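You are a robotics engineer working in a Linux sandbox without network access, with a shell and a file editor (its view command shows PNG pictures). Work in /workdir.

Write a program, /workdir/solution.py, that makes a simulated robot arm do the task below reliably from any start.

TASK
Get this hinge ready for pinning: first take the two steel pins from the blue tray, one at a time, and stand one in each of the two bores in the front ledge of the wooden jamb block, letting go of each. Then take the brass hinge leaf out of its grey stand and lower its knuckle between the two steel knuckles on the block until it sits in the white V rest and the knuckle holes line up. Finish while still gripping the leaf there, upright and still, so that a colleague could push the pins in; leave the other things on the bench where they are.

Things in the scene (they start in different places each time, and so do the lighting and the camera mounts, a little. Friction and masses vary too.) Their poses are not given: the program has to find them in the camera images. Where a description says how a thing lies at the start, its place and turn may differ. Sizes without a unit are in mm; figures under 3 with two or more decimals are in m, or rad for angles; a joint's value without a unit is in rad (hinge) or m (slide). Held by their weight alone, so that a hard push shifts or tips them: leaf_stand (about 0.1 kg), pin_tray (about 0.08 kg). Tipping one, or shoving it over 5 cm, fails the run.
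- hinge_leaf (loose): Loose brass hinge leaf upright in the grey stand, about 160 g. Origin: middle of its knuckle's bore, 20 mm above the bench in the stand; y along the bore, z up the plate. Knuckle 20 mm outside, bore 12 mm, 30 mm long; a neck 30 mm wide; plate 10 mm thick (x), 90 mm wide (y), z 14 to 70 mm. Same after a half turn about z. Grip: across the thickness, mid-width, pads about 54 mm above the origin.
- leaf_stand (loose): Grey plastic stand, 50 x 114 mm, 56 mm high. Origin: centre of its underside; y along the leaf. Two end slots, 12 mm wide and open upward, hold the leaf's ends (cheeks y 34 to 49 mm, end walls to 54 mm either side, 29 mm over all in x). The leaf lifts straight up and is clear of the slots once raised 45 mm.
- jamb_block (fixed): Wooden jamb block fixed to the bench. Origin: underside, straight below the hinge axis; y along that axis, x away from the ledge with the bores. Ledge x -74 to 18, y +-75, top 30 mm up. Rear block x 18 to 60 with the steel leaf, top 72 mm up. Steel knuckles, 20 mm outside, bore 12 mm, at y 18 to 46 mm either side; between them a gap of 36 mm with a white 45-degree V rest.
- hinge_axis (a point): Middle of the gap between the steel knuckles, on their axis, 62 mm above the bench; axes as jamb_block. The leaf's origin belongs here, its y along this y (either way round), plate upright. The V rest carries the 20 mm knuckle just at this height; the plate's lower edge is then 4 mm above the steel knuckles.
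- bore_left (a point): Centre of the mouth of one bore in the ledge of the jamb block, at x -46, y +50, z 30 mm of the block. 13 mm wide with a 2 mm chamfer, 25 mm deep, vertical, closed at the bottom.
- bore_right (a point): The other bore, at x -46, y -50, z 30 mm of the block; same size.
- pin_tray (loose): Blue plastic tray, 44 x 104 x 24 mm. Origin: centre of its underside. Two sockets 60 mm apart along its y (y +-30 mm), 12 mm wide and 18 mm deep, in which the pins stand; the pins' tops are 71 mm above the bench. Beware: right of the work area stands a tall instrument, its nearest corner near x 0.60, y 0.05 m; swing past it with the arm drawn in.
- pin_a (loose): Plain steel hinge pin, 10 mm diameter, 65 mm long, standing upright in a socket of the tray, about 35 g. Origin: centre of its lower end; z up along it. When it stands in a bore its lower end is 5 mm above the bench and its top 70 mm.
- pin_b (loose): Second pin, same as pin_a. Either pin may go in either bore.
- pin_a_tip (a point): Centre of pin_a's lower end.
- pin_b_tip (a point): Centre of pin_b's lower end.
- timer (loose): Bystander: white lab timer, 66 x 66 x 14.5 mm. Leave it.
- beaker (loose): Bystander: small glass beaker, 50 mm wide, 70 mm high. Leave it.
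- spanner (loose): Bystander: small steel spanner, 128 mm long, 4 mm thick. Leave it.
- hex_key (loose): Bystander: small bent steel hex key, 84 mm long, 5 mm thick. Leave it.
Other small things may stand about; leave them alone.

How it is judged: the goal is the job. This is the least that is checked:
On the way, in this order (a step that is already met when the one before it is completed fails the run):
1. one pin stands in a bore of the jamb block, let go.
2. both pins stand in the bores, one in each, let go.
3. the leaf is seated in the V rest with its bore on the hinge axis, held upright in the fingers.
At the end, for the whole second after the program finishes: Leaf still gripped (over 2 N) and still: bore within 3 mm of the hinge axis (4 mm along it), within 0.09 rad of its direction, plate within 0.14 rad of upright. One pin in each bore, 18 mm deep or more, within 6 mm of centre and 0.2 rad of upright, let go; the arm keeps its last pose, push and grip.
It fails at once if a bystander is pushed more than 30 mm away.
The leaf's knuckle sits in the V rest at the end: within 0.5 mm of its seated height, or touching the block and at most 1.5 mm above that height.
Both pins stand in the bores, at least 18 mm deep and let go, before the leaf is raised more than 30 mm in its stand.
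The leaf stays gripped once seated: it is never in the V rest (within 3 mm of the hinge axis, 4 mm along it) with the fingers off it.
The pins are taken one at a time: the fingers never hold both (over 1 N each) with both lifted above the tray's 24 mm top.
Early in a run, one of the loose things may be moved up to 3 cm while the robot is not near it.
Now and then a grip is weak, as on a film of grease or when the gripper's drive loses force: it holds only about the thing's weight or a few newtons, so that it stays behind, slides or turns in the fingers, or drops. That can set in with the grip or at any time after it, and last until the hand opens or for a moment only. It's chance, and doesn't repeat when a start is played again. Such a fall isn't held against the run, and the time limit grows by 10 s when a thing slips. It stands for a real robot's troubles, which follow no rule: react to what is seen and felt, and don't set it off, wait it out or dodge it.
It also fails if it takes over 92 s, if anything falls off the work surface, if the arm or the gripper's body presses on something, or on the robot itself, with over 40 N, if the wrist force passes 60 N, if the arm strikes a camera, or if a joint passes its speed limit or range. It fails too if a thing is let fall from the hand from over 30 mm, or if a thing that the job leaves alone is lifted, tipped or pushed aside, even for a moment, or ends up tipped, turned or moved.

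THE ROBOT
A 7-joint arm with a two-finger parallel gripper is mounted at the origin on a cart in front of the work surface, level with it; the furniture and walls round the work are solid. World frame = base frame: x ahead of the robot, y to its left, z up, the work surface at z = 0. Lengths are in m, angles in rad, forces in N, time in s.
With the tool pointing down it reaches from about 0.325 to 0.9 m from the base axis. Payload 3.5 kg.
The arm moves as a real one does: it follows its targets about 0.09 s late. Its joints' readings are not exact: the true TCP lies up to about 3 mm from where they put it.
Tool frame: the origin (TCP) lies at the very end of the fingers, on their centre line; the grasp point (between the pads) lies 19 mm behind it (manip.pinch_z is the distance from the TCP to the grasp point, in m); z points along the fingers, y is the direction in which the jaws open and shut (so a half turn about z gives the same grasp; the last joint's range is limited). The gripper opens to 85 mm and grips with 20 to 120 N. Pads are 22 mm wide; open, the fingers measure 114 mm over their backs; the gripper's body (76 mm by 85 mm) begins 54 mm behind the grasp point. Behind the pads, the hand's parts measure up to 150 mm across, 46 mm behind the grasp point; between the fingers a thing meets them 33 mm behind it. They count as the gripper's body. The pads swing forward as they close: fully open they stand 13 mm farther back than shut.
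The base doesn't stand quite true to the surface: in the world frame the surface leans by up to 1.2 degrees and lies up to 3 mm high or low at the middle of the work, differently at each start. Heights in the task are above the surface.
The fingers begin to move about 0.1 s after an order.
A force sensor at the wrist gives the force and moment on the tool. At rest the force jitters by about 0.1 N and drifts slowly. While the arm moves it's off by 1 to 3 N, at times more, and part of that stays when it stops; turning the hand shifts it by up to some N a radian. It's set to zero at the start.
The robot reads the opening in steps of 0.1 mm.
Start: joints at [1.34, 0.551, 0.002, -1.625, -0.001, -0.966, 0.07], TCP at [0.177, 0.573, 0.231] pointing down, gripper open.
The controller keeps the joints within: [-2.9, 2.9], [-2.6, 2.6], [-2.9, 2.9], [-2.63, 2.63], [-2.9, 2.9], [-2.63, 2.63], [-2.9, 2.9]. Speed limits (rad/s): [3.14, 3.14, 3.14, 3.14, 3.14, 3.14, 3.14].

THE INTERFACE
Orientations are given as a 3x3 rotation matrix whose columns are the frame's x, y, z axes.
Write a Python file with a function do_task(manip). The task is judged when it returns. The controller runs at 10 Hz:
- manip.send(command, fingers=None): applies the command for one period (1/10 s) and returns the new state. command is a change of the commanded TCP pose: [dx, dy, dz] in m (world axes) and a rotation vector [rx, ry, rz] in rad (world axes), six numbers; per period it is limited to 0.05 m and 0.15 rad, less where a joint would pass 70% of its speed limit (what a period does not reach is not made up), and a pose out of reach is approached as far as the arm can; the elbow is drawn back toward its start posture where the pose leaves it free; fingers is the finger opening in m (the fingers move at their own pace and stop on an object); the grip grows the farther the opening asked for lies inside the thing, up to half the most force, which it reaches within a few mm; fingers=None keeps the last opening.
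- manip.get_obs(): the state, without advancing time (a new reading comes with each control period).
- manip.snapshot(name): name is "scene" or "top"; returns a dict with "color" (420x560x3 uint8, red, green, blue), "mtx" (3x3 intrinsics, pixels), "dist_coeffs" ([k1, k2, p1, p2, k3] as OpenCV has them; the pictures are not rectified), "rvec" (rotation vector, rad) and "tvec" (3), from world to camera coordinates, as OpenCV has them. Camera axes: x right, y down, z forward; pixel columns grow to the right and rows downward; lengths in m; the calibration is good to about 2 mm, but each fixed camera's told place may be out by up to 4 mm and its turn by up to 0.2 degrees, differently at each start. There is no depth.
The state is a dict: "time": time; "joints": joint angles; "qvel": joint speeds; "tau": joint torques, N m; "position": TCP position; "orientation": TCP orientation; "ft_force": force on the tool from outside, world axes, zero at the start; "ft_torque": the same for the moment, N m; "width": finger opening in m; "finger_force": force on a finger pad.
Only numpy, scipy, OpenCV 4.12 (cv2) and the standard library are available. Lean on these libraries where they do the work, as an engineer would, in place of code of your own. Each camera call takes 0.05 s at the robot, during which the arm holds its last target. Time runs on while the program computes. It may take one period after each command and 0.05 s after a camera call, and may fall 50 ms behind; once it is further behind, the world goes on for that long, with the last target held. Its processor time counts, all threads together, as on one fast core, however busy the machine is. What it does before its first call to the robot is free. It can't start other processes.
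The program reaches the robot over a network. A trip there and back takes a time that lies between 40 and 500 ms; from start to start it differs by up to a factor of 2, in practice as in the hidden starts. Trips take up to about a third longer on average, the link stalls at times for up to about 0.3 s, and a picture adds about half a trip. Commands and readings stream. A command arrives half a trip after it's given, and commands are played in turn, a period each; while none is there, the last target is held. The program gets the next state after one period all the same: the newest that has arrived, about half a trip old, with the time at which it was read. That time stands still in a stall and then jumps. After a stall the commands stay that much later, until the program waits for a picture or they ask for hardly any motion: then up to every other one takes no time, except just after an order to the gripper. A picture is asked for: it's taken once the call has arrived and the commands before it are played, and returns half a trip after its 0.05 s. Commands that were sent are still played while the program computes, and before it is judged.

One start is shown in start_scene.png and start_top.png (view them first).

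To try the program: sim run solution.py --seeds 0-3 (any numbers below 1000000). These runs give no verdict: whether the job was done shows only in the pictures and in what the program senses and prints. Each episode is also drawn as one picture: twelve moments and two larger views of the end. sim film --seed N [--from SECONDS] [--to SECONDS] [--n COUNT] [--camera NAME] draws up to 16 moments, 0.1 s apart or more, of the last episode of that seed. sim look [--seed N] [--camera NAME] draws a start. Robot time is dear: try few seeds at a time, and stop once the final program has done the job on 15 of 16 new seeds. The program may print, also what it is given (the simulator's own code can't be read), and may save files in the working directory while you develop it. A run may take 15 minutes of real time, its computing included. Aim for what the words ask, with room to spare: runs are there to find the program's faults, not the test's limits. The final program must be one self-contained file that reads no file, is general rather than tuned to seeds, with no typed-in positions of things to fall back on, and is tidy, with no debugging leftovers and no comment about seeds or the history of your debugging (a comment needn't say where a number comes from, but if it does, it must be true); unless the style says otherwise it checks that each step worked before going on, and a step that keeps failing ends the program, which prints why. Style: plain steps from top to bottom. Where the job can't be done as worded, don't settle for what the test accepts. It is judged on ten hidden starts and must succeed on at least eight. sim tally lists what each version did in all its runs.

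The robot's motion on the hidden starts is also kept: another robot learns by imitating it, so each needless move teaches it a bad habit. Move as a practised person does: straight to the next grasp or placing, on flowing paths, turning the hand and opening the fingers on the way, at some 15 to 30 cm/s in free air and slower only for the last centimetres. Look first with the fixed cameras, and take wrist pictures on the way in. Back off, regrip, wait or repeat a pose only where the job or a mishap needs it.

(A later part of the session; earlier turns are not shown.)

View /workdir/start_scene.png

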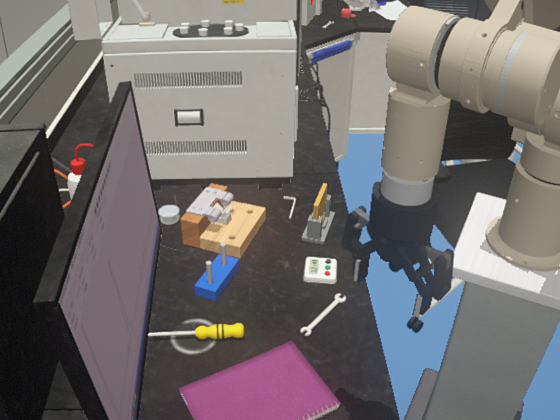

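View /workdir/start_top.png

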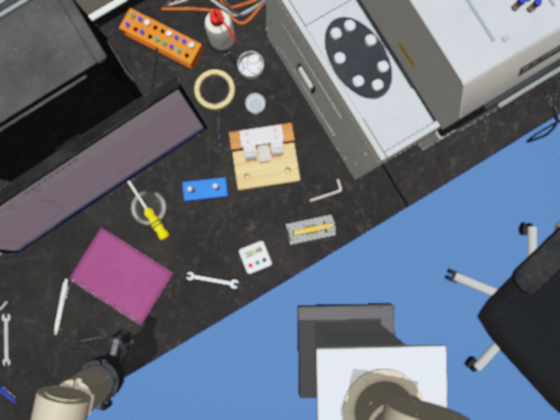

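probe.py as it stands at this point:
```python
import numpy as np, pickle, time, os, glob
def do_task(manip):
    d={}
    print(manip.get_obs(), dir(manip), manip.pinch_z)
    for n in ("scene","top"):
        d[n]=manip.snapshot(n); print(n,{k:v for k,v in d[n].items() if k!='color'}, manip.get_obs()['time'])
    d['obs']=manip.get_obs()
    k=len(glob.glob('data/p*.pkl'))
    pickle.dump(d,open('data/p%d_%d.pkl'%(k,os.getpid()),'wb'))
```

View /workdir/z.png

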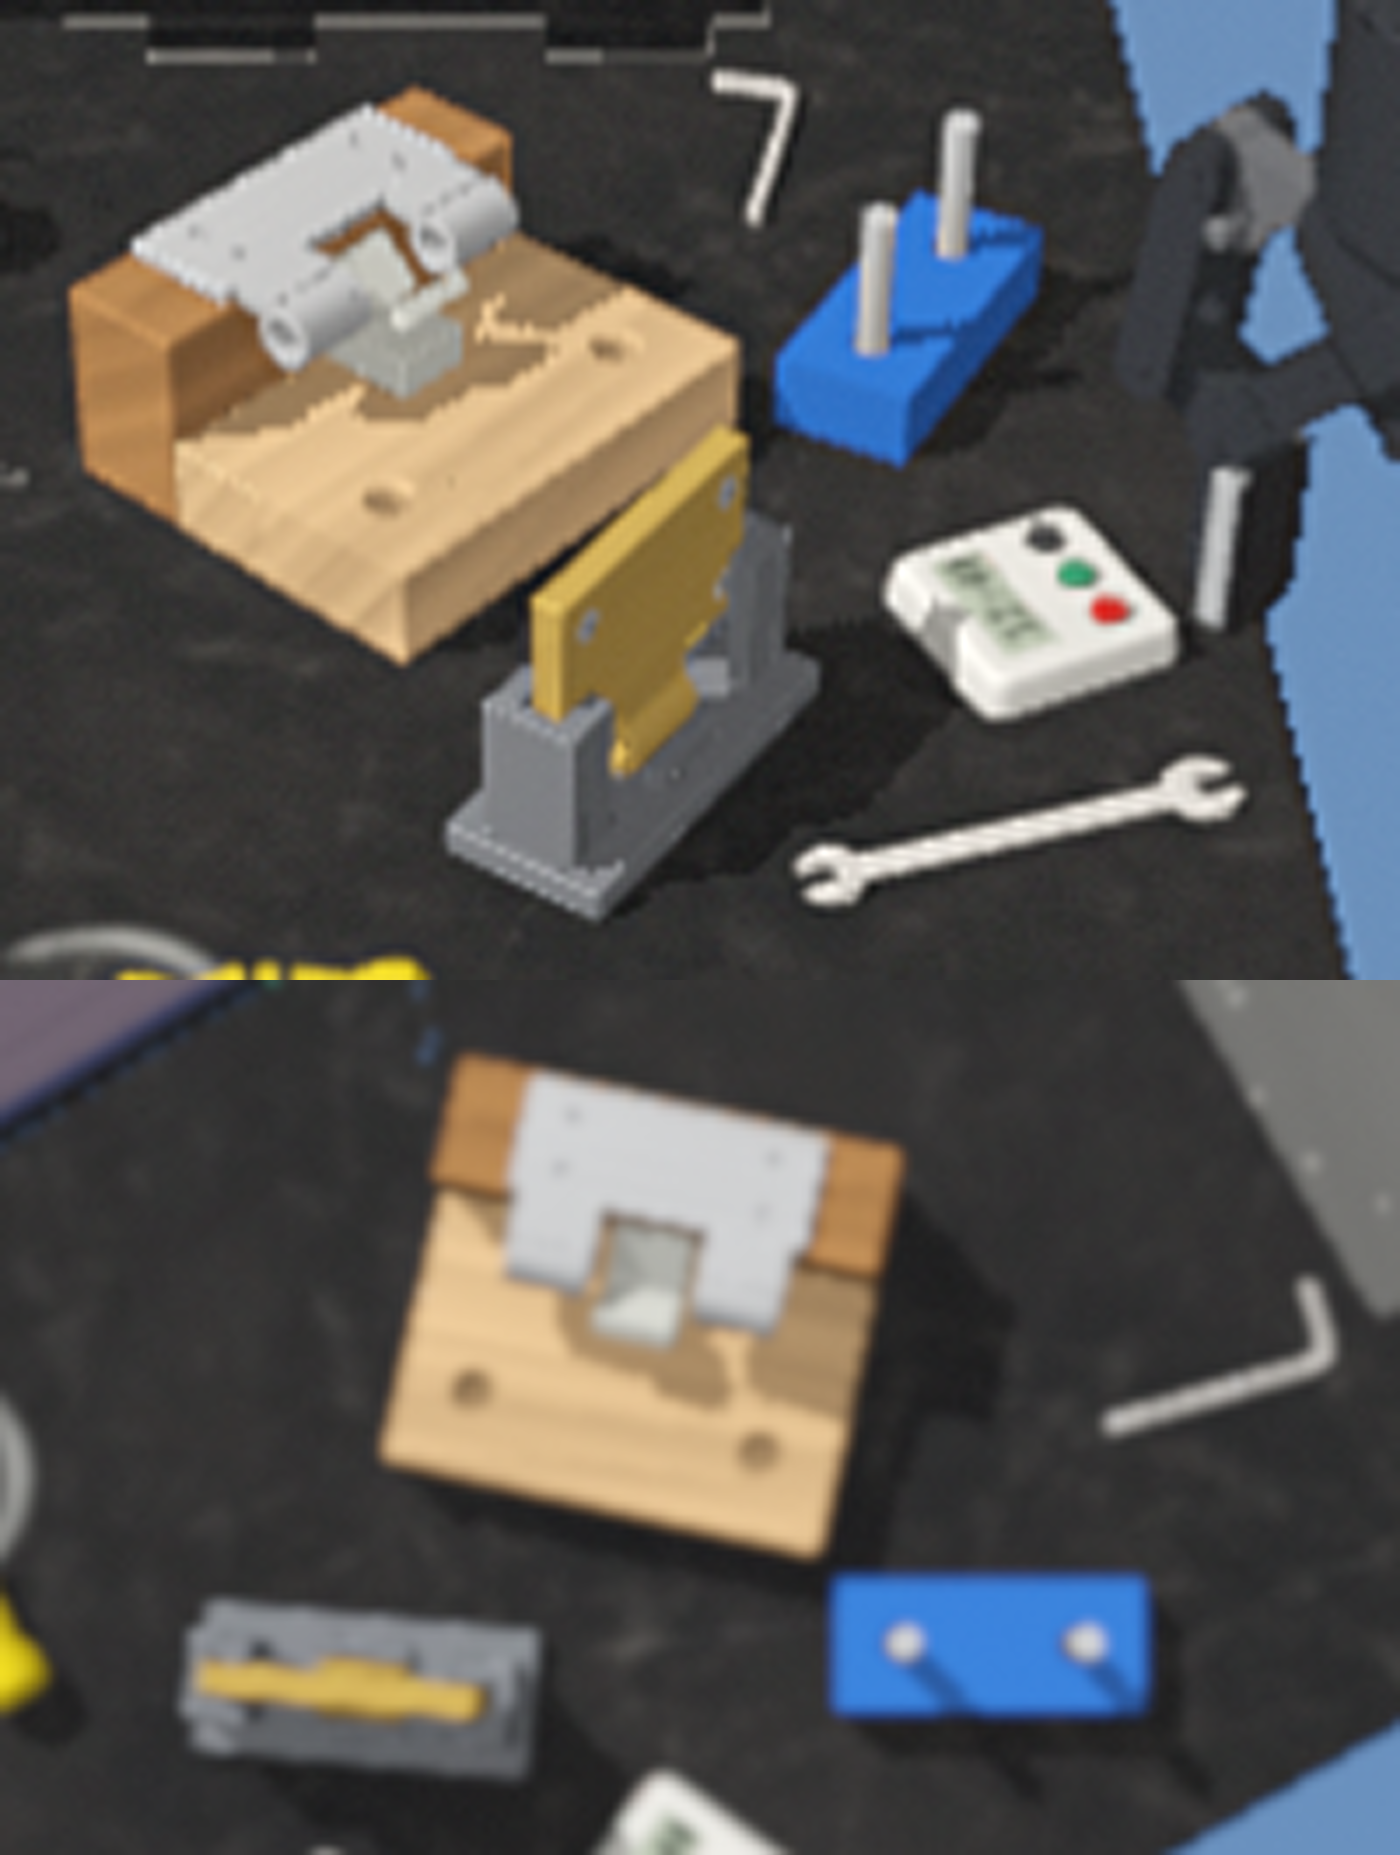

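```bash
cd /workdir; cat > part_vision.py <<'E'
import cv2
import numpy as np
from scipy.spatial.transform import Rotation

MM = 0.001
UP = np.array([0.0, 0.0, 1.0])


class Stop(Exception):
    """A step that keeps failing; the text says why."""


def turn(rotvec):
    return cv2.Rodrigues(np.asarray(rotvec, float))[0]


def rotvec(matrix):
    return Rotation.from_matrix(matrix).as_rotvec()


def unit(vectors):
    return vectors / (np.linalg.norm(vectors, axis=-1, keepdims=True) + 1e-12)


# ---------------------------------------------------------------- shapes

def box(x0, x1, y0, y1, z0, z1):
    return np.array([[x0, y0, z0], [x1, y1, z1]]) * MM


def mirrored(x0, x1, y0, y1, z0, z1):
    return [box(x0, x1, y0, y1, z0, z1), box(x0, x1, -y1, -y0, z0, z1)]


def box_edges(boxes, spacing):
    """Points along the boxes' edges, with the edges' directions and the two face normals at each."""
    rows = []
    axes = np.eye(3)
    for corners in boxes:
        for a in range(3):
            b, c = (a + 1) % 3, (a + 2) % 3
            length = corners[1, a] - corners[0, a]
            count = max(1, int(length / spacing))
            for i in (0, 1):
                for j in (0, 1):
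                    for s in (np.arange(count) + 1) / (count + 1):
                        point = ((corners[0, a] + s * length) * axes[a]
                                 + corners[i, b] * axes[b] + corners[j, c] * axes[c])
                        rows.append([point, axes[a], (2 * i - 1) * axes[b], (2 * j - 1) * axes[c]])
    return np.array(rows).reshape(-1, 4, 3).transpose(1, 0, 2)


class Body:
    """A rigid thing with a pose in its parent's frame. Its `boxes` give the edges that are matched
    in the pictures; its `fillers` only hide what lies behind them."""

    def __init__(self, parent=None, boxes=(), fillers=(), position=(0, 0, 0), yaw=0.0, spacing=5 * MM):
        self.parent = parent
        self.R, self.p = turn(yaw * UP), np.array(position, float)
        self.solids = np.array([*boxes, *fillers]).reshape(-1, 2, 3)
        self.edges = box_edges(boxes, spacing)

    def pose(self):
        if self.parent is None:
            return self.R, self.p
        R, p = self.parent.pose()
        return R @ self.R, R @ self.p + p

    def point(self, x=0.0, y=0.0, z=0.0):
        """World position of a point given in mm in this body's frame."""
        R, p = self.pose()
        return R @ np.array([x, y, z]) * MM + p

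    def lineage(self):
        return [self] + (self.parent.lineage() if self.parent else [])

    def attach(self, parent):
        """Change the parent without moving."""
        (R, p), (Rp, pp) = self.pose(), parent.pose()
        self.parent, self.R, self.p = parent, Rp.T @ R, Rp.T @ (p - pp)

    def outline(self, eye):
        """Edge points and directions that face `eye`, all in the body's frame."""
        points, along, first, second = self.edges
        sight = eye - points
        front = ((sight * first).sum(1) > 0) | ((sight * second).sum(1) > 0)
        return points[front], along[front]


class Pin(Body):
    RADIUS, LENGTH = 5 * MM, 65 * MM

    def __init__(self, parent, position):
        super().__init__(parent, fillers=[box(-3.5, 3.5, -3.5, 3.5, 0, 65)], position=position)

    def outline(self, eye):
        near = unit(eye * [1, 1, 0])
        side = np.cross(UP, near)
        heights = np.linspace(2 * MM, self.LENGTH - 2 * MM, 21)[:, None] * UP
        steep = unit(eye)[2] > 0.9
        angles = np.linspace(0, 2 * np.pi, 12, endpoint=False) if steep else np.linspace(-0.7, 0.7, 5)
        radial = np.outer(np.cos(angles), near) + np.outer(np.sin(angles), side)
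        points = [self.LENGTH * UP - self.RADIUS * radial]
        along = [np.cross(UP, radial)]
        if not steep:
            points += [self.RADIUS * radial, heights + self.RADIUS * side, heights - self.RADIUS * side]
            along += [np.cross(UP, radial), np.tile(UP, (2 * len(heights), 1))]
        return np.vstack(points), np.vstack(along)


# ---------------------------------------------------------------- cameras and model fitting

class Camera(Body):
    """A fixed camera and its latest picture. Its pose starts as told and is refined by fitting."""

    def __init__(self, shot):
        super().__init__()
        self.R = turn(shot["rvec"]).T
        self.p = -self.R @ np.ravel(shot["tvec"])
        self.mtx, self.dist = shot["mtx"], np.ravel(shot["dist_coeffs"])
        self.load(shot)

    def load(self, shot):
        self.image = cv2.GaussianBlur(shot["color"].astype(np.float32), (0, 0), 0.5)

    def project(self, points):
        local = (points - self.p) @ self.R
        x, y = local[..., 0] / local[..., 2], local[..., 1] / local[..., 2]
        k1, k2, p1, p2, k3 = self.dist
        r2 = x * x + y * y
        gain = 1 + r2 * (k1 + r2 * (k2 + r2 * k3))
        u = x * gain + 2 * p1 * x * y + p2 * (r2 + 2 * x * x)
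        v = y * gain + 2 * p2 * x * y + p1 * (r2 + 2 * y * y)
        return np.stack([u, v], -1) * self.mtx.diagonal()[:2] + self.mtx[:2, 2]

    def colours(self, pixels):
        return cv2.remap(self.image, pixels.astype(np.float32), None, cv2.INTER_LINEAR,
                         borderMode=cv2.BORDER_REPLICATE)

    def sees(self, points, bodies):
        """Which of the points none of the bodies hides."""
        clear = np.ones(len(points), bool)
        for body in bodies:
            R, p = body.pose()
            start = ((points - p) @ R).T[:, None]
            ray = (unit(self.p - points) @ R).T[:, None] + 1e-9
            low = ((body.solids[:, 0] + 0.2 * MM).T[..., None] - start) / ray
            high = ((body.solids[:, 1] - 0.2 * MM).T[..., None] - start) / ray
            enter, leave = np.minimum(low, high).max(0), np.maximum(low, high).min(0)
            clear &= ~((leave > enter) & (leave > 0)).any(0)
        return clear

    def visible_edges(self, body, bodies):
        """The body's edge points and directions, in its own frame, that this camera can see."""
        R, p = body.pose()
        points, along = body.outline(R.T @ (self.p - p))
        world = points @ R.T + p
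        broadside = np.abs((unit(self.p - world) * (along @ R.T)).sum(1)) < 0.93
        keep = broadside & self.sees(world, bodies)
        return points[keep], along[keep]

    def match(self, body, points, along, reach):
        """Look up to `reach` pixels to both sides of each model edge point for the picture's edge.
        Gives the world points, the distances (pixels), their gradients by the points, and weights."""
        R, p = body.pose()
        world = points @ R.T + p
        pixels = self.project(world)
        slopes = (self.project(world[:, None] + MM * np.eye(3)) - pixels[:, None]) / MM
        tangent = unit(np.einsum("nk,nkj->nj", along @ R.T, slopes))
        normal = tangent[:, ::-1] * [1, -1]
        steps = np.arange(-reach - 1, reach + 1.1, 0.5)
        profile = self.colours(pixels[:, None] + steps[:, None] * normal[:, None])
        contrast = np.linalg.norm(profile[:, 2:] - profile[:, :-2], axis=2)
        before, middle, after = contrast[:, :-2], contrast[:, 1:-1], contrast[:, 2:]
        steps = steps[2:-2]
        merit = np.sqrt(middle) * ((middle >= before) & (middle > after)) * np.exp(-(steps / reach) ** 2)
        best = np.arange(len(world)), merit.argmax(1)
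        bend = np.minimum(before[best] - 2 * middle[best] + after[best], -1e-6)
        distance = steps[best[1]] + 0.25 * np.clip((before[best] - after[best]) / bend, -1, 1)
        weight = np.clip((middle[best] - 8) / 25, 0, 1) * (merit[best] > 0)
        return world, distance, np.einsum("nkj,nj->nk", slopes, normal), weight


def spread(x=0.0, y=0.0, z=0.0, rx=0.0, ry=0.0, rz=0.0):
    """How far (mm, degrees; parent's axes) a pose may be from where it is believed to be."""
    return np.r_[np.array([x, y, z]) * MM, np.radians([rx, ry, rz])]


def fit(cameras, targets, bodies, free, reaches=(3, 2, 1.5)):
    """Move the poses in `free` (body: spread) until the edges of `targets` lie on the pictures' edges.
    Returns for each target the share of its visible edges that were found."""
    column = {body: 6 * i for i, body in enumerate(free)}
    scale = np.concatenate(list(free.values()))
    moved = np.zeros(len(scale))
    views = [(camera, body, *camera.visible_edges(body, bodies)) for camera in cameras for body in targets]
    views = [view for view in views if len(view[2])]
    if not views:
        return dict.fromkeys(targets, 0.0)
    for reach in reaches:
        rows, distances, weights, owners = [], [], [], []
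        for camera, body, points, along in views:
            world, distance, gradient, weight = camera.match(body, points, along, reach)
            J = np.zeros((len(world), len(scale)))
            for link in body.lineage() + [camera]:
                if link in free:
                    axes = link.parent.pose()[0] if link.parent else np.eye(3)
                    moment = np.cross(world - link.pose()[1], gradient)
                    sign = -1 if link is camera else 1
                    J[:, column[link]:column[link] + 6] = sign * np.hstack([gradient @ axes, moment @ axes])
            rows.append(J * scale)
            distances.append(distance)
            weights.append(weight)
            owners.append(np.full(len(world), targets.index(body)))
        J, distance, weight, owner = map(np.concatenate, (rows, distances, weights, owners))
        step = np.zeros(len(scale))
        for tolerance in (0.7 * reach, 0.4 * reach, 0.25 * reach):
            robust = 2 * weight / (1 + ((distance - J @ step) / tolerance) ** 2)
            step = np.linalg.solve(J.T @ (J * robust[:, None]) + np.eye(len(scale)),
                                   J.T @ (robust * distance) - moved)
        moved += step
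        for body, k in column.items():
            change = (step * scale)[k:k + 6]
            body.p, body.R = body.p + change[:3], turn(change[3:]) @ body.R
    found = (np.abs(distance - J @ step) < 0.7) & (weight > 0.2)
    return {body: found[owner == i].sum() / max((owner == i).sum(), 8) for i, body in enumerate(targets)}


# ---------------------------------------------------------------- finding the things

WORK_AREA = (0.28, 0.80, -0.02, 0.56)
CELL = 2 * MM


def overhead_map(camera, height):
    """The picture laid out on a level grid over the work area (rows: y, columns: x), as HSV."""
    x, y = np.meshgrid(np.arange(*WORK_AREA[:2], CELL), np.arange(*WORK_AREA[2:], CELL))
    colours = camera.colours(camera.project(np.stack([x, y, np.full_like(x, height)], -1)))
    return cv2.split(cv2.cvtColor(colours / 255, cv2.COLOR_RGB2HSV))


def find_rectangle(masks, width, length, name):
    """Centre and yaw of the blob that is most like a width x length (mm) rectangle, y along its length."""
    best = (0.7, None, None)
    for mask in masks:
        for contour in cv2.findContours(mask.astype(np.uint8), cv2.RETR_LIST, cv2.CHAIN_APPROX_SIMPLE)[0]:
            area = cv2.contourArea(contour)
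            if area < 40:
                continue
            centre, (a, b), angle = cv2.minAreaRect(contour)
            misfit = (abs((min(a, b) + 1) * CELL / MM - width) / max(width, 40)
                      + 2 * abs((max(a, b) + 1) * CELL / MM - length) / length + 0.5 * (1 - area / (a * b)))
            if misfit < best[0]:
                yaw = np.radians(angle) + (np.pi / 2 if a > b else 0)
                best = (misfit, np.array(centre) * CELL + WORK_AREA[::2], (yaw + np.pi / 2) % np.pi - np.pi / 2)
    if best[1] is None:
        raise Stop(f"the {name} is not to be seen in the top picture")
    return best[1:]


class Bench(Body):
    """The work surface with the things on it, found in one picture from each camera."""

    def __init__(self, top, scene):
        super().__init__(position=(np.mean(WORK_AREA[:2]), np.mean(WORK_AREA[2:]), 0))
        self.block = Body(self, [box(-74, 18, -75, 75, 0, 30), box(18, 60, -75, 75, 0, 69)],
                          [box(18, 60, -51, 51, 69, 72), box(-16, 16, -14, 14, 30, 60),
                           *mirrored(-10, 18, 18, 46, 52, 72)])
        self.tray = Body(self, [box(-22, 22, -52, 52, 0, 24)])
        self.stand = Body(self, [box(-25, 25, -57, 57, 0, 6)], mirrored(-14.5, 14.5, 34, 54, 6, 56))
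        self.leaf = Body(self.stand, [box(-5, 5, -45, 45, 14, 70)], [box(-9, 9, -15, 15, -10, 14)],
                         position=(0, 0, 20 * MM), spacing=3 * MM)
        self.pins = [Pin(self.tray, (0, y * MM, 6 * MM)) for y in (30, -30)]
        self.things = [self.block, self.tray, self.stand, self.leaf, *self.pins]

        hue, saturation, value = overhead_map(top, 35 * MM)
        wood = (hue > 10) & (hue < 80) & (value > 0.35)
        self.lay(self.block, *find_rectangle([(wood & (saturation > 0.15)) | (value > v) for v in (0.45, 0.55, 0.65)],
                                             134, 150, "jamb block"), offset=7 * MM)
        blue = (hue > 195) & (hue < 240) & (value > 0.4)
        self.lay(self.tray, *find_rectangle([blue & (saturation > s) for s in (0.4, 0.48, 0.56, 0.64)],
                                            44, 104, "pin tray"))
        hue, saturation, value = overhead_map(top, 85 * MM)
        brass = (hue > 25) & (hue < 75) & (value > 0.55)
        self.lay(self.stand, *find_rectangle([brass & (saturation > s) for s in (0.25, 0.35, 0.45)],
                                             14, 90, "hinge leaf"))

        loose = {body: spread(8, 8, rz=5) for body in (self.block, self.tray, self.stand)}
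        fit([top], self.things, self.things, loose, (4, 3))
        fit([scene], [self.block, self.tray], self.things, {scene: spread(4, 4, 4)}, (6, 4, 3))
        free = {**loose, self: spread(z=2, rx=0.6, ry=0.6), self.leaf: spread(0.5, 2, 0.3, 0.3, 1, 0.5),
                top: spread(2, 2, 2, 0.08, 0.08, 0.08), scene: spread(2, 2, 2, 0.08, 0.08, 0.08),
                **{pin: spread(0.4, 0.4, 0, 0.7, 0.7) for pin in self.pins}}
        scene.p = scene.told
        self.found = fit([top, scene], self.things, self.things, free, (5, 3, 2, 1.5, 1.5))

    def lay(self, body, centre, yaw, offset=0.0):
        body.R = turn(yaw * UP)
        body.p = np.r_[centre - self.p[:2], 0] + offset * body.R[:, 0]
E
sed -i '/fit(\[scene\], \[self.block/d; /scene.p = scene.told/d' part_vision.py
cat > tv.py <<'E'
import pickle,glob,time,sys
from part_vision import *
import part_vision as V
cv2.setNumThreads(1)
def overlay(cam,bodies,all_,box,k=5):
    im=np.clip(cam.image[box[1]:box[3],box[0]:box[2],::-1],0,255).astype(np.uint8)
    im=cv2.resize(im,None,fx=k,fy=k,interpolation=cv2.INTER_CUBIC)
    for b in bodies:
        pts,al=cam.visible_edges(b,all_)
        if not len(pts): continue
        w,d,g,wt=cam.match(b,pts,al,1.5)
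        for uv,dd,ww in zip(cam.project(w),d,wt):
            q=((uv-box[:2]+.5)*k-.5)
            cv2.circle(im,(int(round(q[0])),int(round(q[1]))),1,(0,255,0) if abs(dd)<.7 and ww>.2 else (0,0,255),-1)
    return im
if __name__=='__main__':
  np.set_printoptions(precision=1,suppress=True,linewidth=200)
  out=[]
  for f in sorted(glob.glob('data/p*.pkl')):
    d=pickle.load(open(f,'rb'))
    t=time.process_time()
    top,sc=Camera(d['top']),Camera(d['scene']); p0,p1=top.p.copy(),sc.p.copy()
    try: b=Bench(top,sc)
    except Stop as e: print(f,e); continue
    t=time.process_time()-t
    yaw=lambda o:np.degrees(rotvec(o.R)[2])
    print(f[5:9],'%.2f'%t,np.array(list(b.found.values()))*100,'bench %.1f'%(b.p[2]*1e3),np.degrees(rotvec(b.R))[:2],'cam',(top.p-p0)*1e3,(sc.p-p1)*1e3,'leaf',b.leaf.p*1e3,np.degrees(rotvec(b.leaf.R)),'pins',b.pins[0].p[:2]*1e3,b.pins[1].p[:2]*1e3)
    print('      ',[(np.round(o.point()[:2]*1e3).tolist(),round(yaw(o))) for o in (b.block,b.tray,b.stand)])
    out.append(np.hstack([overlay(top,b.things,b.things,np.array((170,110,370,290))),overlay(sc,b.things,b.things,np.array((150,140,350,320)))]))
  for i in range(0,len(out),2): cv2.imwrite('pics/o%d.png'%(i//2),np.vstack(out[i:i+2]))
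E
OMP_NUM_THREADS=1 python3 tv.py
```

View /workdir/pics/o1.png

```text
p0_8 0.06 [ 74.4  81.4  74.2  83.9  97.9 100. ] bench 2.8 [0.4 0.2] cam [-2.1 -0.5 -4.3] [2.7 0.7 1.5] leaf [-0.  -0.1 19.6] [ 0.  -0.8  0.1] pins [ 0. 30.] [  0.1 -30. ]
       [([620.0, 254.0], -12), ([510.0, 377.0], -24), ([462.0, 123.0], -4)]
p10_ 0.05 [ 79.6  86.3  78.3  85.1 100.   97.9] bench 2.8 [0.4 0.9] cam [-0.3  0.3 -3.1] [ 0.4 -0.4  0.3] leaf [ 0.2  1.2 19.8] [-0.1 -0.8  0. ] pins [ 0.1 30. ] [  0. -30.]
       [([619.0, 325.0], -9), ([493.0, 362.0], -7), ([513.0, 173.0], 12)]
p11_ 0.05 [ 81.8  76.3  77.9  84.8  95.7 100. ] bench 1.6 [-0.7  0.2] cam [ 0.   0.7 -3.9] [-0.2 -0.8  2.3] leaf [-0.3  1.7 19.7] [ 0.  -0.8  0. ] pins [ 0.1 29.9] [  0.1 -30. ]
       [([562.0, 310.0], -12), ([443.0, 193.0], 0), ([427.0, 404.0], -5)]
p12_ 0.05 [ 78.4  79.2  68.5  74.2  97.9 100. ] bench 2.0 [-0.9 -0.4] cam [ 0.2 -1.2 -3.1] [-0.2  1.8  1.1] leaf [-0.3  0.7 19.7] [-0.  -0.9  0.2] pins [ 0.1 29.9] [  0.1 -30. ]
       [([648.0, 298.0], -8), ([512.0, 282.0], -13), ([529.0, 86.0], -28)]
p13_ 0.05 [ 82.2  83.7  77.9  84.3 100.  100. ] bench 1.8 [0.1 0.8] cam [-0.9 -0.3 -3.1] [1.1 0.5 1.3] leaf [-0.3  1.2 19.6] [-0.1 -0.7  0.1] pins [-0.  29.9] [  0.  -30.1]
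       [([637.0, 295.0], -6), ([453.0, 411.0], 15), ([444.0, 148.0], -17)]
p14_ 0.05 [ 80.9  81.   76.2  75.4 100.  100. ] bench 1.9 [-0.6 -0.4] cam [ 0.7 -0.5 -4. ] [-1.   0.7  2.1] leaf [ 0.1  0.4 19.8] [-0.  -0.5  0.1] pins [ 0.  29.9] [  0.1 -30.1]
       [([578.0, 233.0], 9), ([433.0, 242.0], -12), ([488.0, 402.0], 11)]
p15_ 0.05 [30.  77.3 64.6 84.7 74.5 72.3] bench -0.5 [ 0.8 -0.5] cam [-1.  -0.5 -1.6] [1.1 0.8 2.1] leaf [ 0.4  1.6 19.6] [ 0.  -0.7  0.2] pins [ 0. 30.] [ -0.2 -30. ]
       [([712.0, 534.0], 35), ([365.0, 247.0], 22), ([509.0, 423.0], -13)]
p1_8 0.05 [ 82.8  84.4  68.7  90.5  97.9 100. ] bench 1.0 [-0.   0.8] cam [ 1.  -0.6 -3.5] [-1.2  0.9  2.6] leaf [-0.3  0.5 19.8] [ 0.  -0.6  0. ] pins [-0.1 29.9] [  0. -30.]
       [([636.0, 277.0], 11), ([474.0, 393.0], -7), ([482.0, 215.0], 6)]
p2_9 0.04 [ 79.6  92.5  80.1  81.2  97.9 100. ] bench 1.4 [-0.2 -0.6] cam [ 0.7  0.9 -3. ] [-1.  -1.1  1.6] leaf [-0.2 -0.1 19.6] [ 0.  -0.9 -0. ] pins [ 0.1 30. ] [  0.1 -30. ]
       [([623.0, 308.0], 2), ([491.0, 349.0], -1), ([511.0, 63.0], -15)]
p3_9 0.05 [ 84.5  82.6  73.   86.3  97.9 100. ] bench 0.6 [ 0.5 -0.2] cam [-1.1  0.8 -4.5] [ 1.4 -1.   3.9] leaf [-0.3  0.1 19.7] [ 0.1 -0.9  0.1] pins [-0.1 29.9] [  0.1 -30. ]
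       [([573.0, 219.0], -10), ([460.0, 357.0], -10), ([426.0, 197.0], -5)]
p4_9 0.05 [ 79.6  80.5  60.6  93.6 100.  100. ] bench 2.9 [-0.6  1. ] cam [ 0.8 -0.2 -2.7] [-1.1  0.3 -0.2] leaf [-0.4 -0.5 19.7] [ 0.  -0.8  0.2] pins [ 0.1 30. ] [ -0. -30.]
       [([595.0, 245.0], -11), ([471.0, 330.0], -3), ([445.0, 159.0], -3)]
p5_9 0.05 [ 83.6  73.3  72.7  66.3  97.9 100. ] bench 1.1 [0.4 0.3] cam [ 0.7 -0.3 -2.7] [-1.2  0.4  1.5] leaf [-0.9 -0.4 19.6] [-0.1  0.4  0.3] pins [-0.  29.8] [  0.1 -30.1]
       [([531.0, 259.0], -6), ([516.0, 96.0], -28), ([345.0, 322.0], -15)]
p6_9 0.05 [ 28.7  86.   74.7  91.7 100.  100. ] bench 2.5 [0.2 0.3] cam [ 1.1 -0.4 -3.1] [-1.6  0.6  0.5] leaf [-0.6  1.9 19.9] [-0.1  0.1  0. ] pins [ 0.  29.9] [ -0.1 -30.1]
       [([715.0, 530.0], 34), ([447.0, 140.0], 22), ([426.0, 421.0], -3)]
p7_9 0.05 [ 79.3  78.3  78.8  82.  100.   87.2] bench 2.3 [ 0.5 -0.3] cam [-1.1  0.1 -4.1] [ 1.4 -0.2  1.8] leaf [ 0.2 -0.3 19.8] [ 0.  -1.3  0.1] pins [-0.  29.9] [ -0.1 -30. ]
       [([577.0, 323.0], -7), ([395.0, 384.0], -14), ([551.0, 157.0], 14)]
p8_9 0.05 [ 83.3  81.3  86.4  77.7 100.   97.9] bench 0.9 [-0.4  0.5] cam [-1.6  0.3 -3.4] [ 2.3 -0.2  2.5] leaf [-0.2  1.4 19.9] [-0.  -0.8  0.1] pins [ 0.1 29.9] [ -0.  -30.1]
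       [([552.0, 281.0], 7), ([423.0, 154.0], -15), ([560.0, 456.0], 6)]
p9_9 0.05 [ 34.   79.7  70.   88.4 100.  100. ] bench 1.1 [-0.3  0.2] cam [ 0.6 -0.2 -1.3] [-1.2  0.2  0.2] leaf [-0.5  1.4 19.7] [-0.  -0.1  0.3] pins [ 0.1 29.9] [  0.1 -30.1]
       [([718.0, 526.0], 32), ([429.0, 169.0], -3), ([430.0, 428.0], -5)]
```

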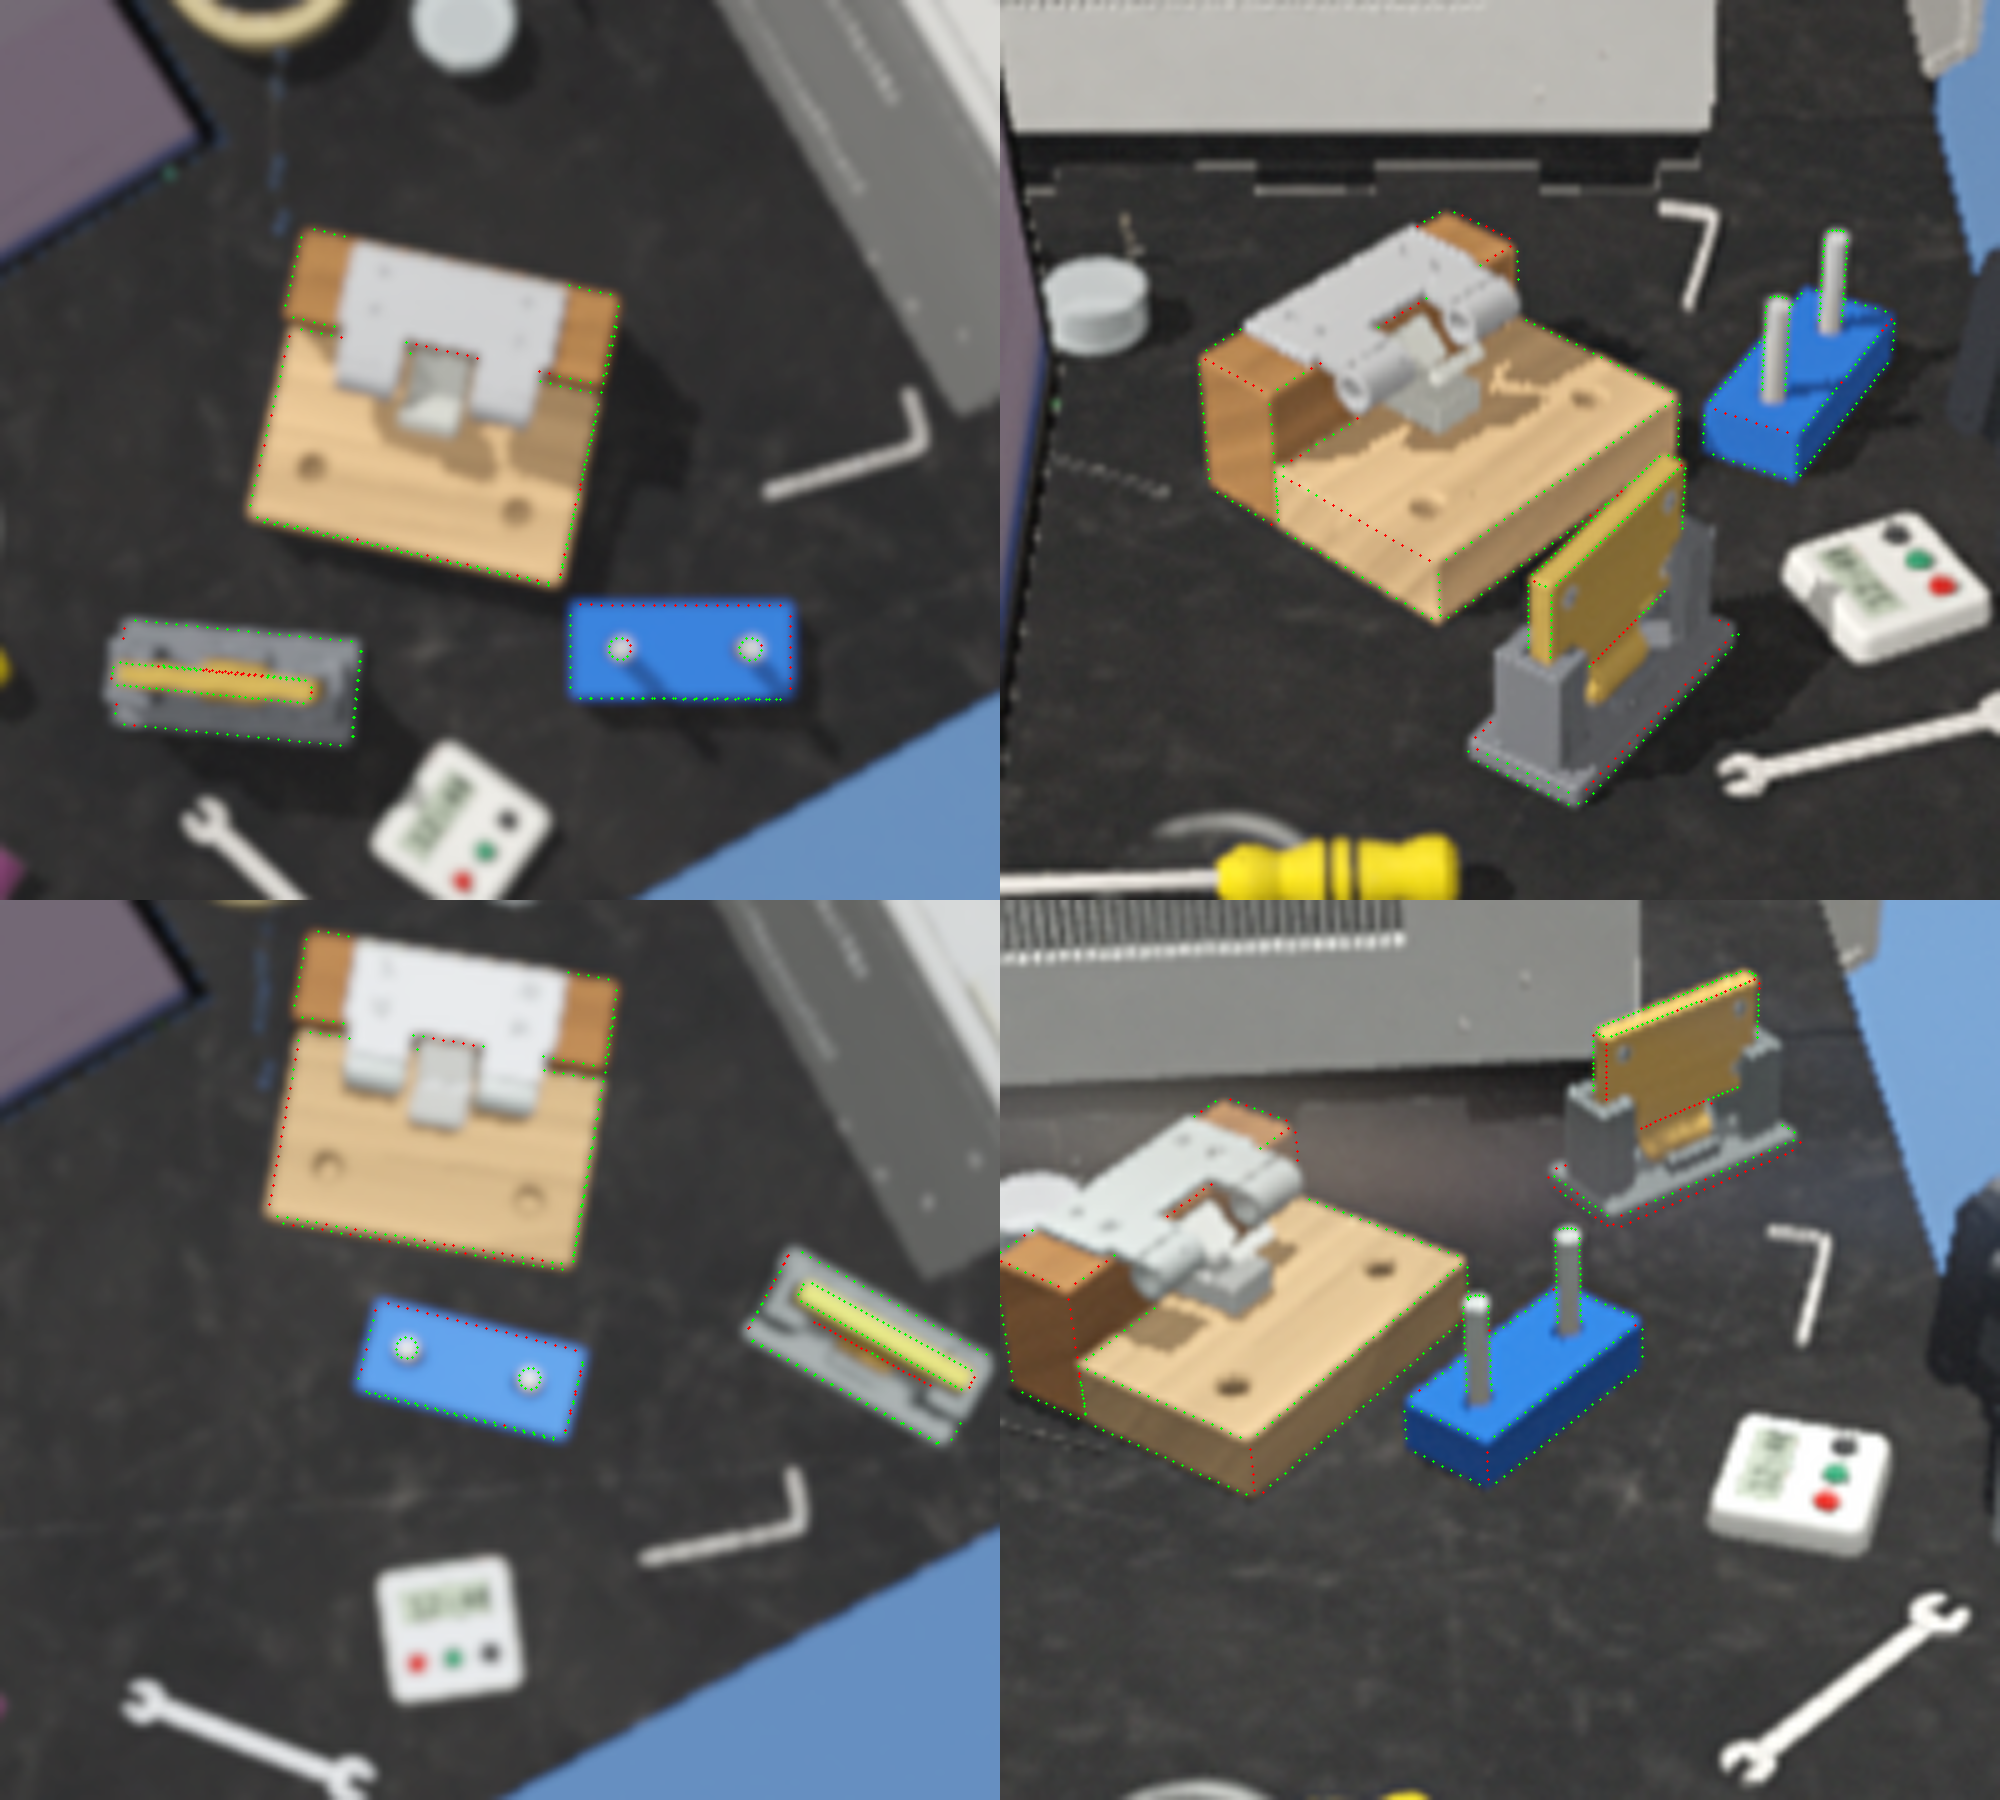

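```bash
cd /workdir; python3 - <<'E'
s=open('part_vision.py').read()
s=s.replace('''        self.image = cv2.GaussianBlur(shot["color"].astype(np.float32), (0, 0), 0.5)''','''        light = cv2.LUT(np.ascontiguousarray(shot["color"]), np.linspace(0, 1, 256, dtype=np.float32) ** GAMMA)
        self.image = cv2.GaussianBlur(light, (0, 0), 0.5)''')
s=s.replace("MM = 0.001\n","MM = 0.001\nGAMMA = 2.2\n")
s=s.replace('''        merit = np.sqrt(middle) *''','''        seen = profile ** (1 / GAMMA)
        strength = 255 * np.linalg.norm(seen[:, 3:-1] - seen[:, 1:-3], axis=2)
        merit = np.sqrt(strength) *''')
s=s.replace("np.clip((middle[best] - 8) / 25","np.clip((strength[best] - 8) / 25")
s=s.replace("colours / 255, cv2","colours ** (1 / GAMMA), cv2")
s=s.replace("-1e-6)\n        distance","-1e-9)\n        distance")
s=s.replace('''        self.lay(self.block, *find_rectangle([(wood & (saturation > 0.15)) | (value > v) for v in (0.45, 0.55, 0.65)],
''','''        near_wood = cv2.blur((wood & (saturation > 0.2)).astype(np.float32), (45, 45)) > 0.04
        self.lay(self.block, *find_rectangle([near_wood & (value > v) for v in (0.4, 0.5, 0.6)],
''')
open('part_vision.py','w').write(s)
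s=open('tv.py').read()
s=s.replace("np.clip(cam.image[box[1]:box[3],box[0]:box[2],::-1],0,255)","np.clip(255*cam.image[box[1]:box[3],box[0]:box[2],::-1]**(1/GAMMA),0,255)")
s=s.replace("    print('      '","    if 0: print('      '")
open('tv.py','w').write(s)
E
OMP_NUM_THREADS=1 python3 tv.py
cat > te.py <<'E'
import pickle,glob,collections
from part_vision import *
acc=collections.defaultdict(list)
for f in sorted(glob.glob('data/p*.pkl')):
    d=pickle.load(open(f,'rb'));top,sc=Camera(d['top']),Camera(d['scene']);b=Bench(top,sc)
    for cn,cam in(('top',top),('sc',sc)):
        for n in('block','tray','stand','leaf'):
            o=getattr(b,n);pts,al=cam.visible_edges(o,b.things);w,dist,g,wt=cam.match(o,pts,al,2)
            gl=g@o.pose()[0]
            for p,a,dd,gg,ww in zip(pts,al,dist,gl,wt):
                if ww>.5:
                    key=tuple('*' if a[i] else str(int(round(p[i]*1e3))) for i in range(3))
                    acc[cn,n,key].append(dd*gg/(gg@gg)*1e3)
np.set_printoptions(precision=1,suppress=True)
for k in sorted(acc):
    v=np.array(acc[k])
    if len(v)>25: print(k,len(v),np.median(v,0),'sd %.1f'%np.linalg.norm(v.std(0)))
E
python3 te.py
```

```text
p0_8 0.06 [84.6 96.8 82.2 89.8 97.9 97.9] bench -0.1 [0.6 0.4] cam [-1.7 -1.4 -1.7] [2.2 1.9 1.7] leaf [ 0.1  0.5 19.6] [ 0.  -1.1  0. ] pins [ 0. 30.] [  0. -30.]
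p10_ 0.05 [ 84.4  97.7  78.9  85.1 100.   97.9] bench 0.2 [0.4 0.8] cam [-0.1 -0.7 -0.8] [0.  0.9 0.7] leaf [ 0.1  1.3 19.8] [-0.  -0.8  0.1] pins [-0.  29.9] [ -0.  -30.1]
p11_ 0.05 [ 83.2  93.1  77.1  87.5 100.   95.7] bench -1.7 [-0.5 -0. ] cam [ 0.7 -0.6 -1. ] [-1.1  0.9  2.7] leaf [-0.2  1.5 19.7] [ 0.  -0.4  0.1] pins [-0.  29.9] [  0. -30.]
p12_ 0.05 [ 80.7  97.6  58.   76.1  97.9 100. ] bench -0.3 [-0.8 -0.5] cam [ 0.2 -1.8 -0.7] [-0.3  2.6  1. ] leaf [-0.2  1.6 19.7] [-0.  -1.   0.2] pins [ 0. 30.] [ -0. -30.]
p13_ 0.05 [ 87.   96.6  66.4  85.4 100.  100. ] bench -0.5 [0.2 0.8] cam [-0.7 -1.1 -0.7] [0.9 1.5 1.3] leaf [-0.2  1.6 19.6] [-0.1 -0.5  0.1] pins [-0.  29.9] [ -0. -30.]
p14_ 0.05 [ 84.2  97.3  79.3  76.8 100.  100. ] bench -0.3 [-0.4 -0.6] cam [ 0.8 -1.1 -1.5] [-1.3  1.5  1.8] leaf [ 0.1  0.7 19.8] [-0.  -0.5  0.1] pins [-0. 30.] [ -0.  -30.1]
p15_ 0.05 [84.  91.6 68.9 87.6 72.3 70.2] bench -1.7 [ 1.  -0.2] cam [-0.3 -1.7 -2.1] [0.3 2.3 3.8] leaf [ 0.7  1.6 19.8] [ 0.  -0.8  0.1] pins [ 0.  30.1] [ -0.1 -30. ]
p1_8 0.05 [ 80.7  97.4  75.4  95.5  97.9 100. ] bench -1.8 [-0.   0.9] cam [ 1.2 -1.7 -1.3] [-1.6  2.3  3.1] leaf [-0.2  0.8 19.7] [-0.  -0.6  0. ] pins [-0. 30.] [ -0. -30.]
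p2_9 0.05 [ 86.9  97.1  74.5  81.7  97.9 100. ] bench -0.9 [-0.1 -0.8] cam [ 0.8  0.2 -0.7] [-1.3 -0.2  1.6] leaf [-0.5  0.1 19.6] [ 0.  -0.6 -0.1] pins [-0. 30.] [  0.1 -30. ]
p3_9 0.05 [87.7 99.4 80.3 90.7 85.1 89.4] bench -2.1 [ 0.7 -0.1] cam [-0.8 -0.2 -2. ] [0.9 0.3 4.2] leaf [-0.2  0.5 19.7] [ 0.1 -0.8  0. ] pins [-0.1 29.9] [  0. -30.]
p4_9 0.05 [86.6 96.1 69.  92.6 89.4 95.7] bench 0.3 [-0.5  1.1] cam [ 1.  -1.2 -0.7] [-1.5  1.8  0.4] leaf [-0.3 -0.2 19.7] [ 0.  -0.8  0.2] pins [-0. 30.] [ -0.1 -30. ]
p5_9 0.05 [ 87.1  89.5  64.6  67.8  97.9 100. ] bench -1.3 [0.6 0.3] cam [ 1.2 -1.2 -0.3] [-1.7  1.6  1.6] leaf [-0.6 -0.6 19.6] [-0.1  0.3  0.3] pins [ 0.  29.9] [ -0.  -30.1]
p6_9 0.05 [ 80.7 100.   82.7  92.7 100.  100. ] bench 0.6 [0.1 1. ] cam [ 1.2 -0.3 -1.2] [-1.7  0.5  0.7] leaf [-0.6  1.2 19.8] [-0.  -0.3  0.1] pins [-0.1 29.9] [ -0.1 -30.1]
p7_9 0.05 [ 86.3  96.6  78.3  77.  100.   85.1] bench -0.5 [ 0.6 -0.3] cam [-0.7 -0.9 -1.7] [0.8 1.2 2.1] leaf [ 0.2 -0.3 19.8] [ 0.  -1.2  0. ] pins [-0. 30.] [ -0. -30.]
p8_9 0.05 [85.2 98.1 79.6 76.2 97.9 97.9] bench -1.4 [-0.4  0.5] cam [-1.5 -0.6 -1.1] [2.  0.9 2.5] leaf [-0.3  1.3 19.8] [-0.  -0.7  0.1] pins [-0.  29.9] [ -0.  -30.1]
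data/p9_970.pkl the jamb block is not to be seen in the top picture
Traceback (most recent call last):
  File "/workdir/te.py", line 5, in <module>
    d=pickle.load(open(f,'rb'));top,sc=Camera(d['top']),Camera(d['scene']);b=Bench(top,sc)
                                                                             ~~~~~^^^^^^^^
  File "/workdir/part_vision.py", line 282, in __init__
    self.lay(self.block, *find_rectangle([near_wood & (value > v) for v in (0.4, 0.5, 0.6)],
                          ~~~~~~~~~~~~~~^^^^^^^^^^^^^^^^^^^^^^^^^^^^^^^^^^^^^^^^^^^^^^^^^^^^
  File "/workdir/part_vision.py", line 260, in find_rectangle
    raise Stop(f"the {name} is not to be seen in the top picture")
part_vision.Stop: the jamb block is not to be seen in the top picture
```

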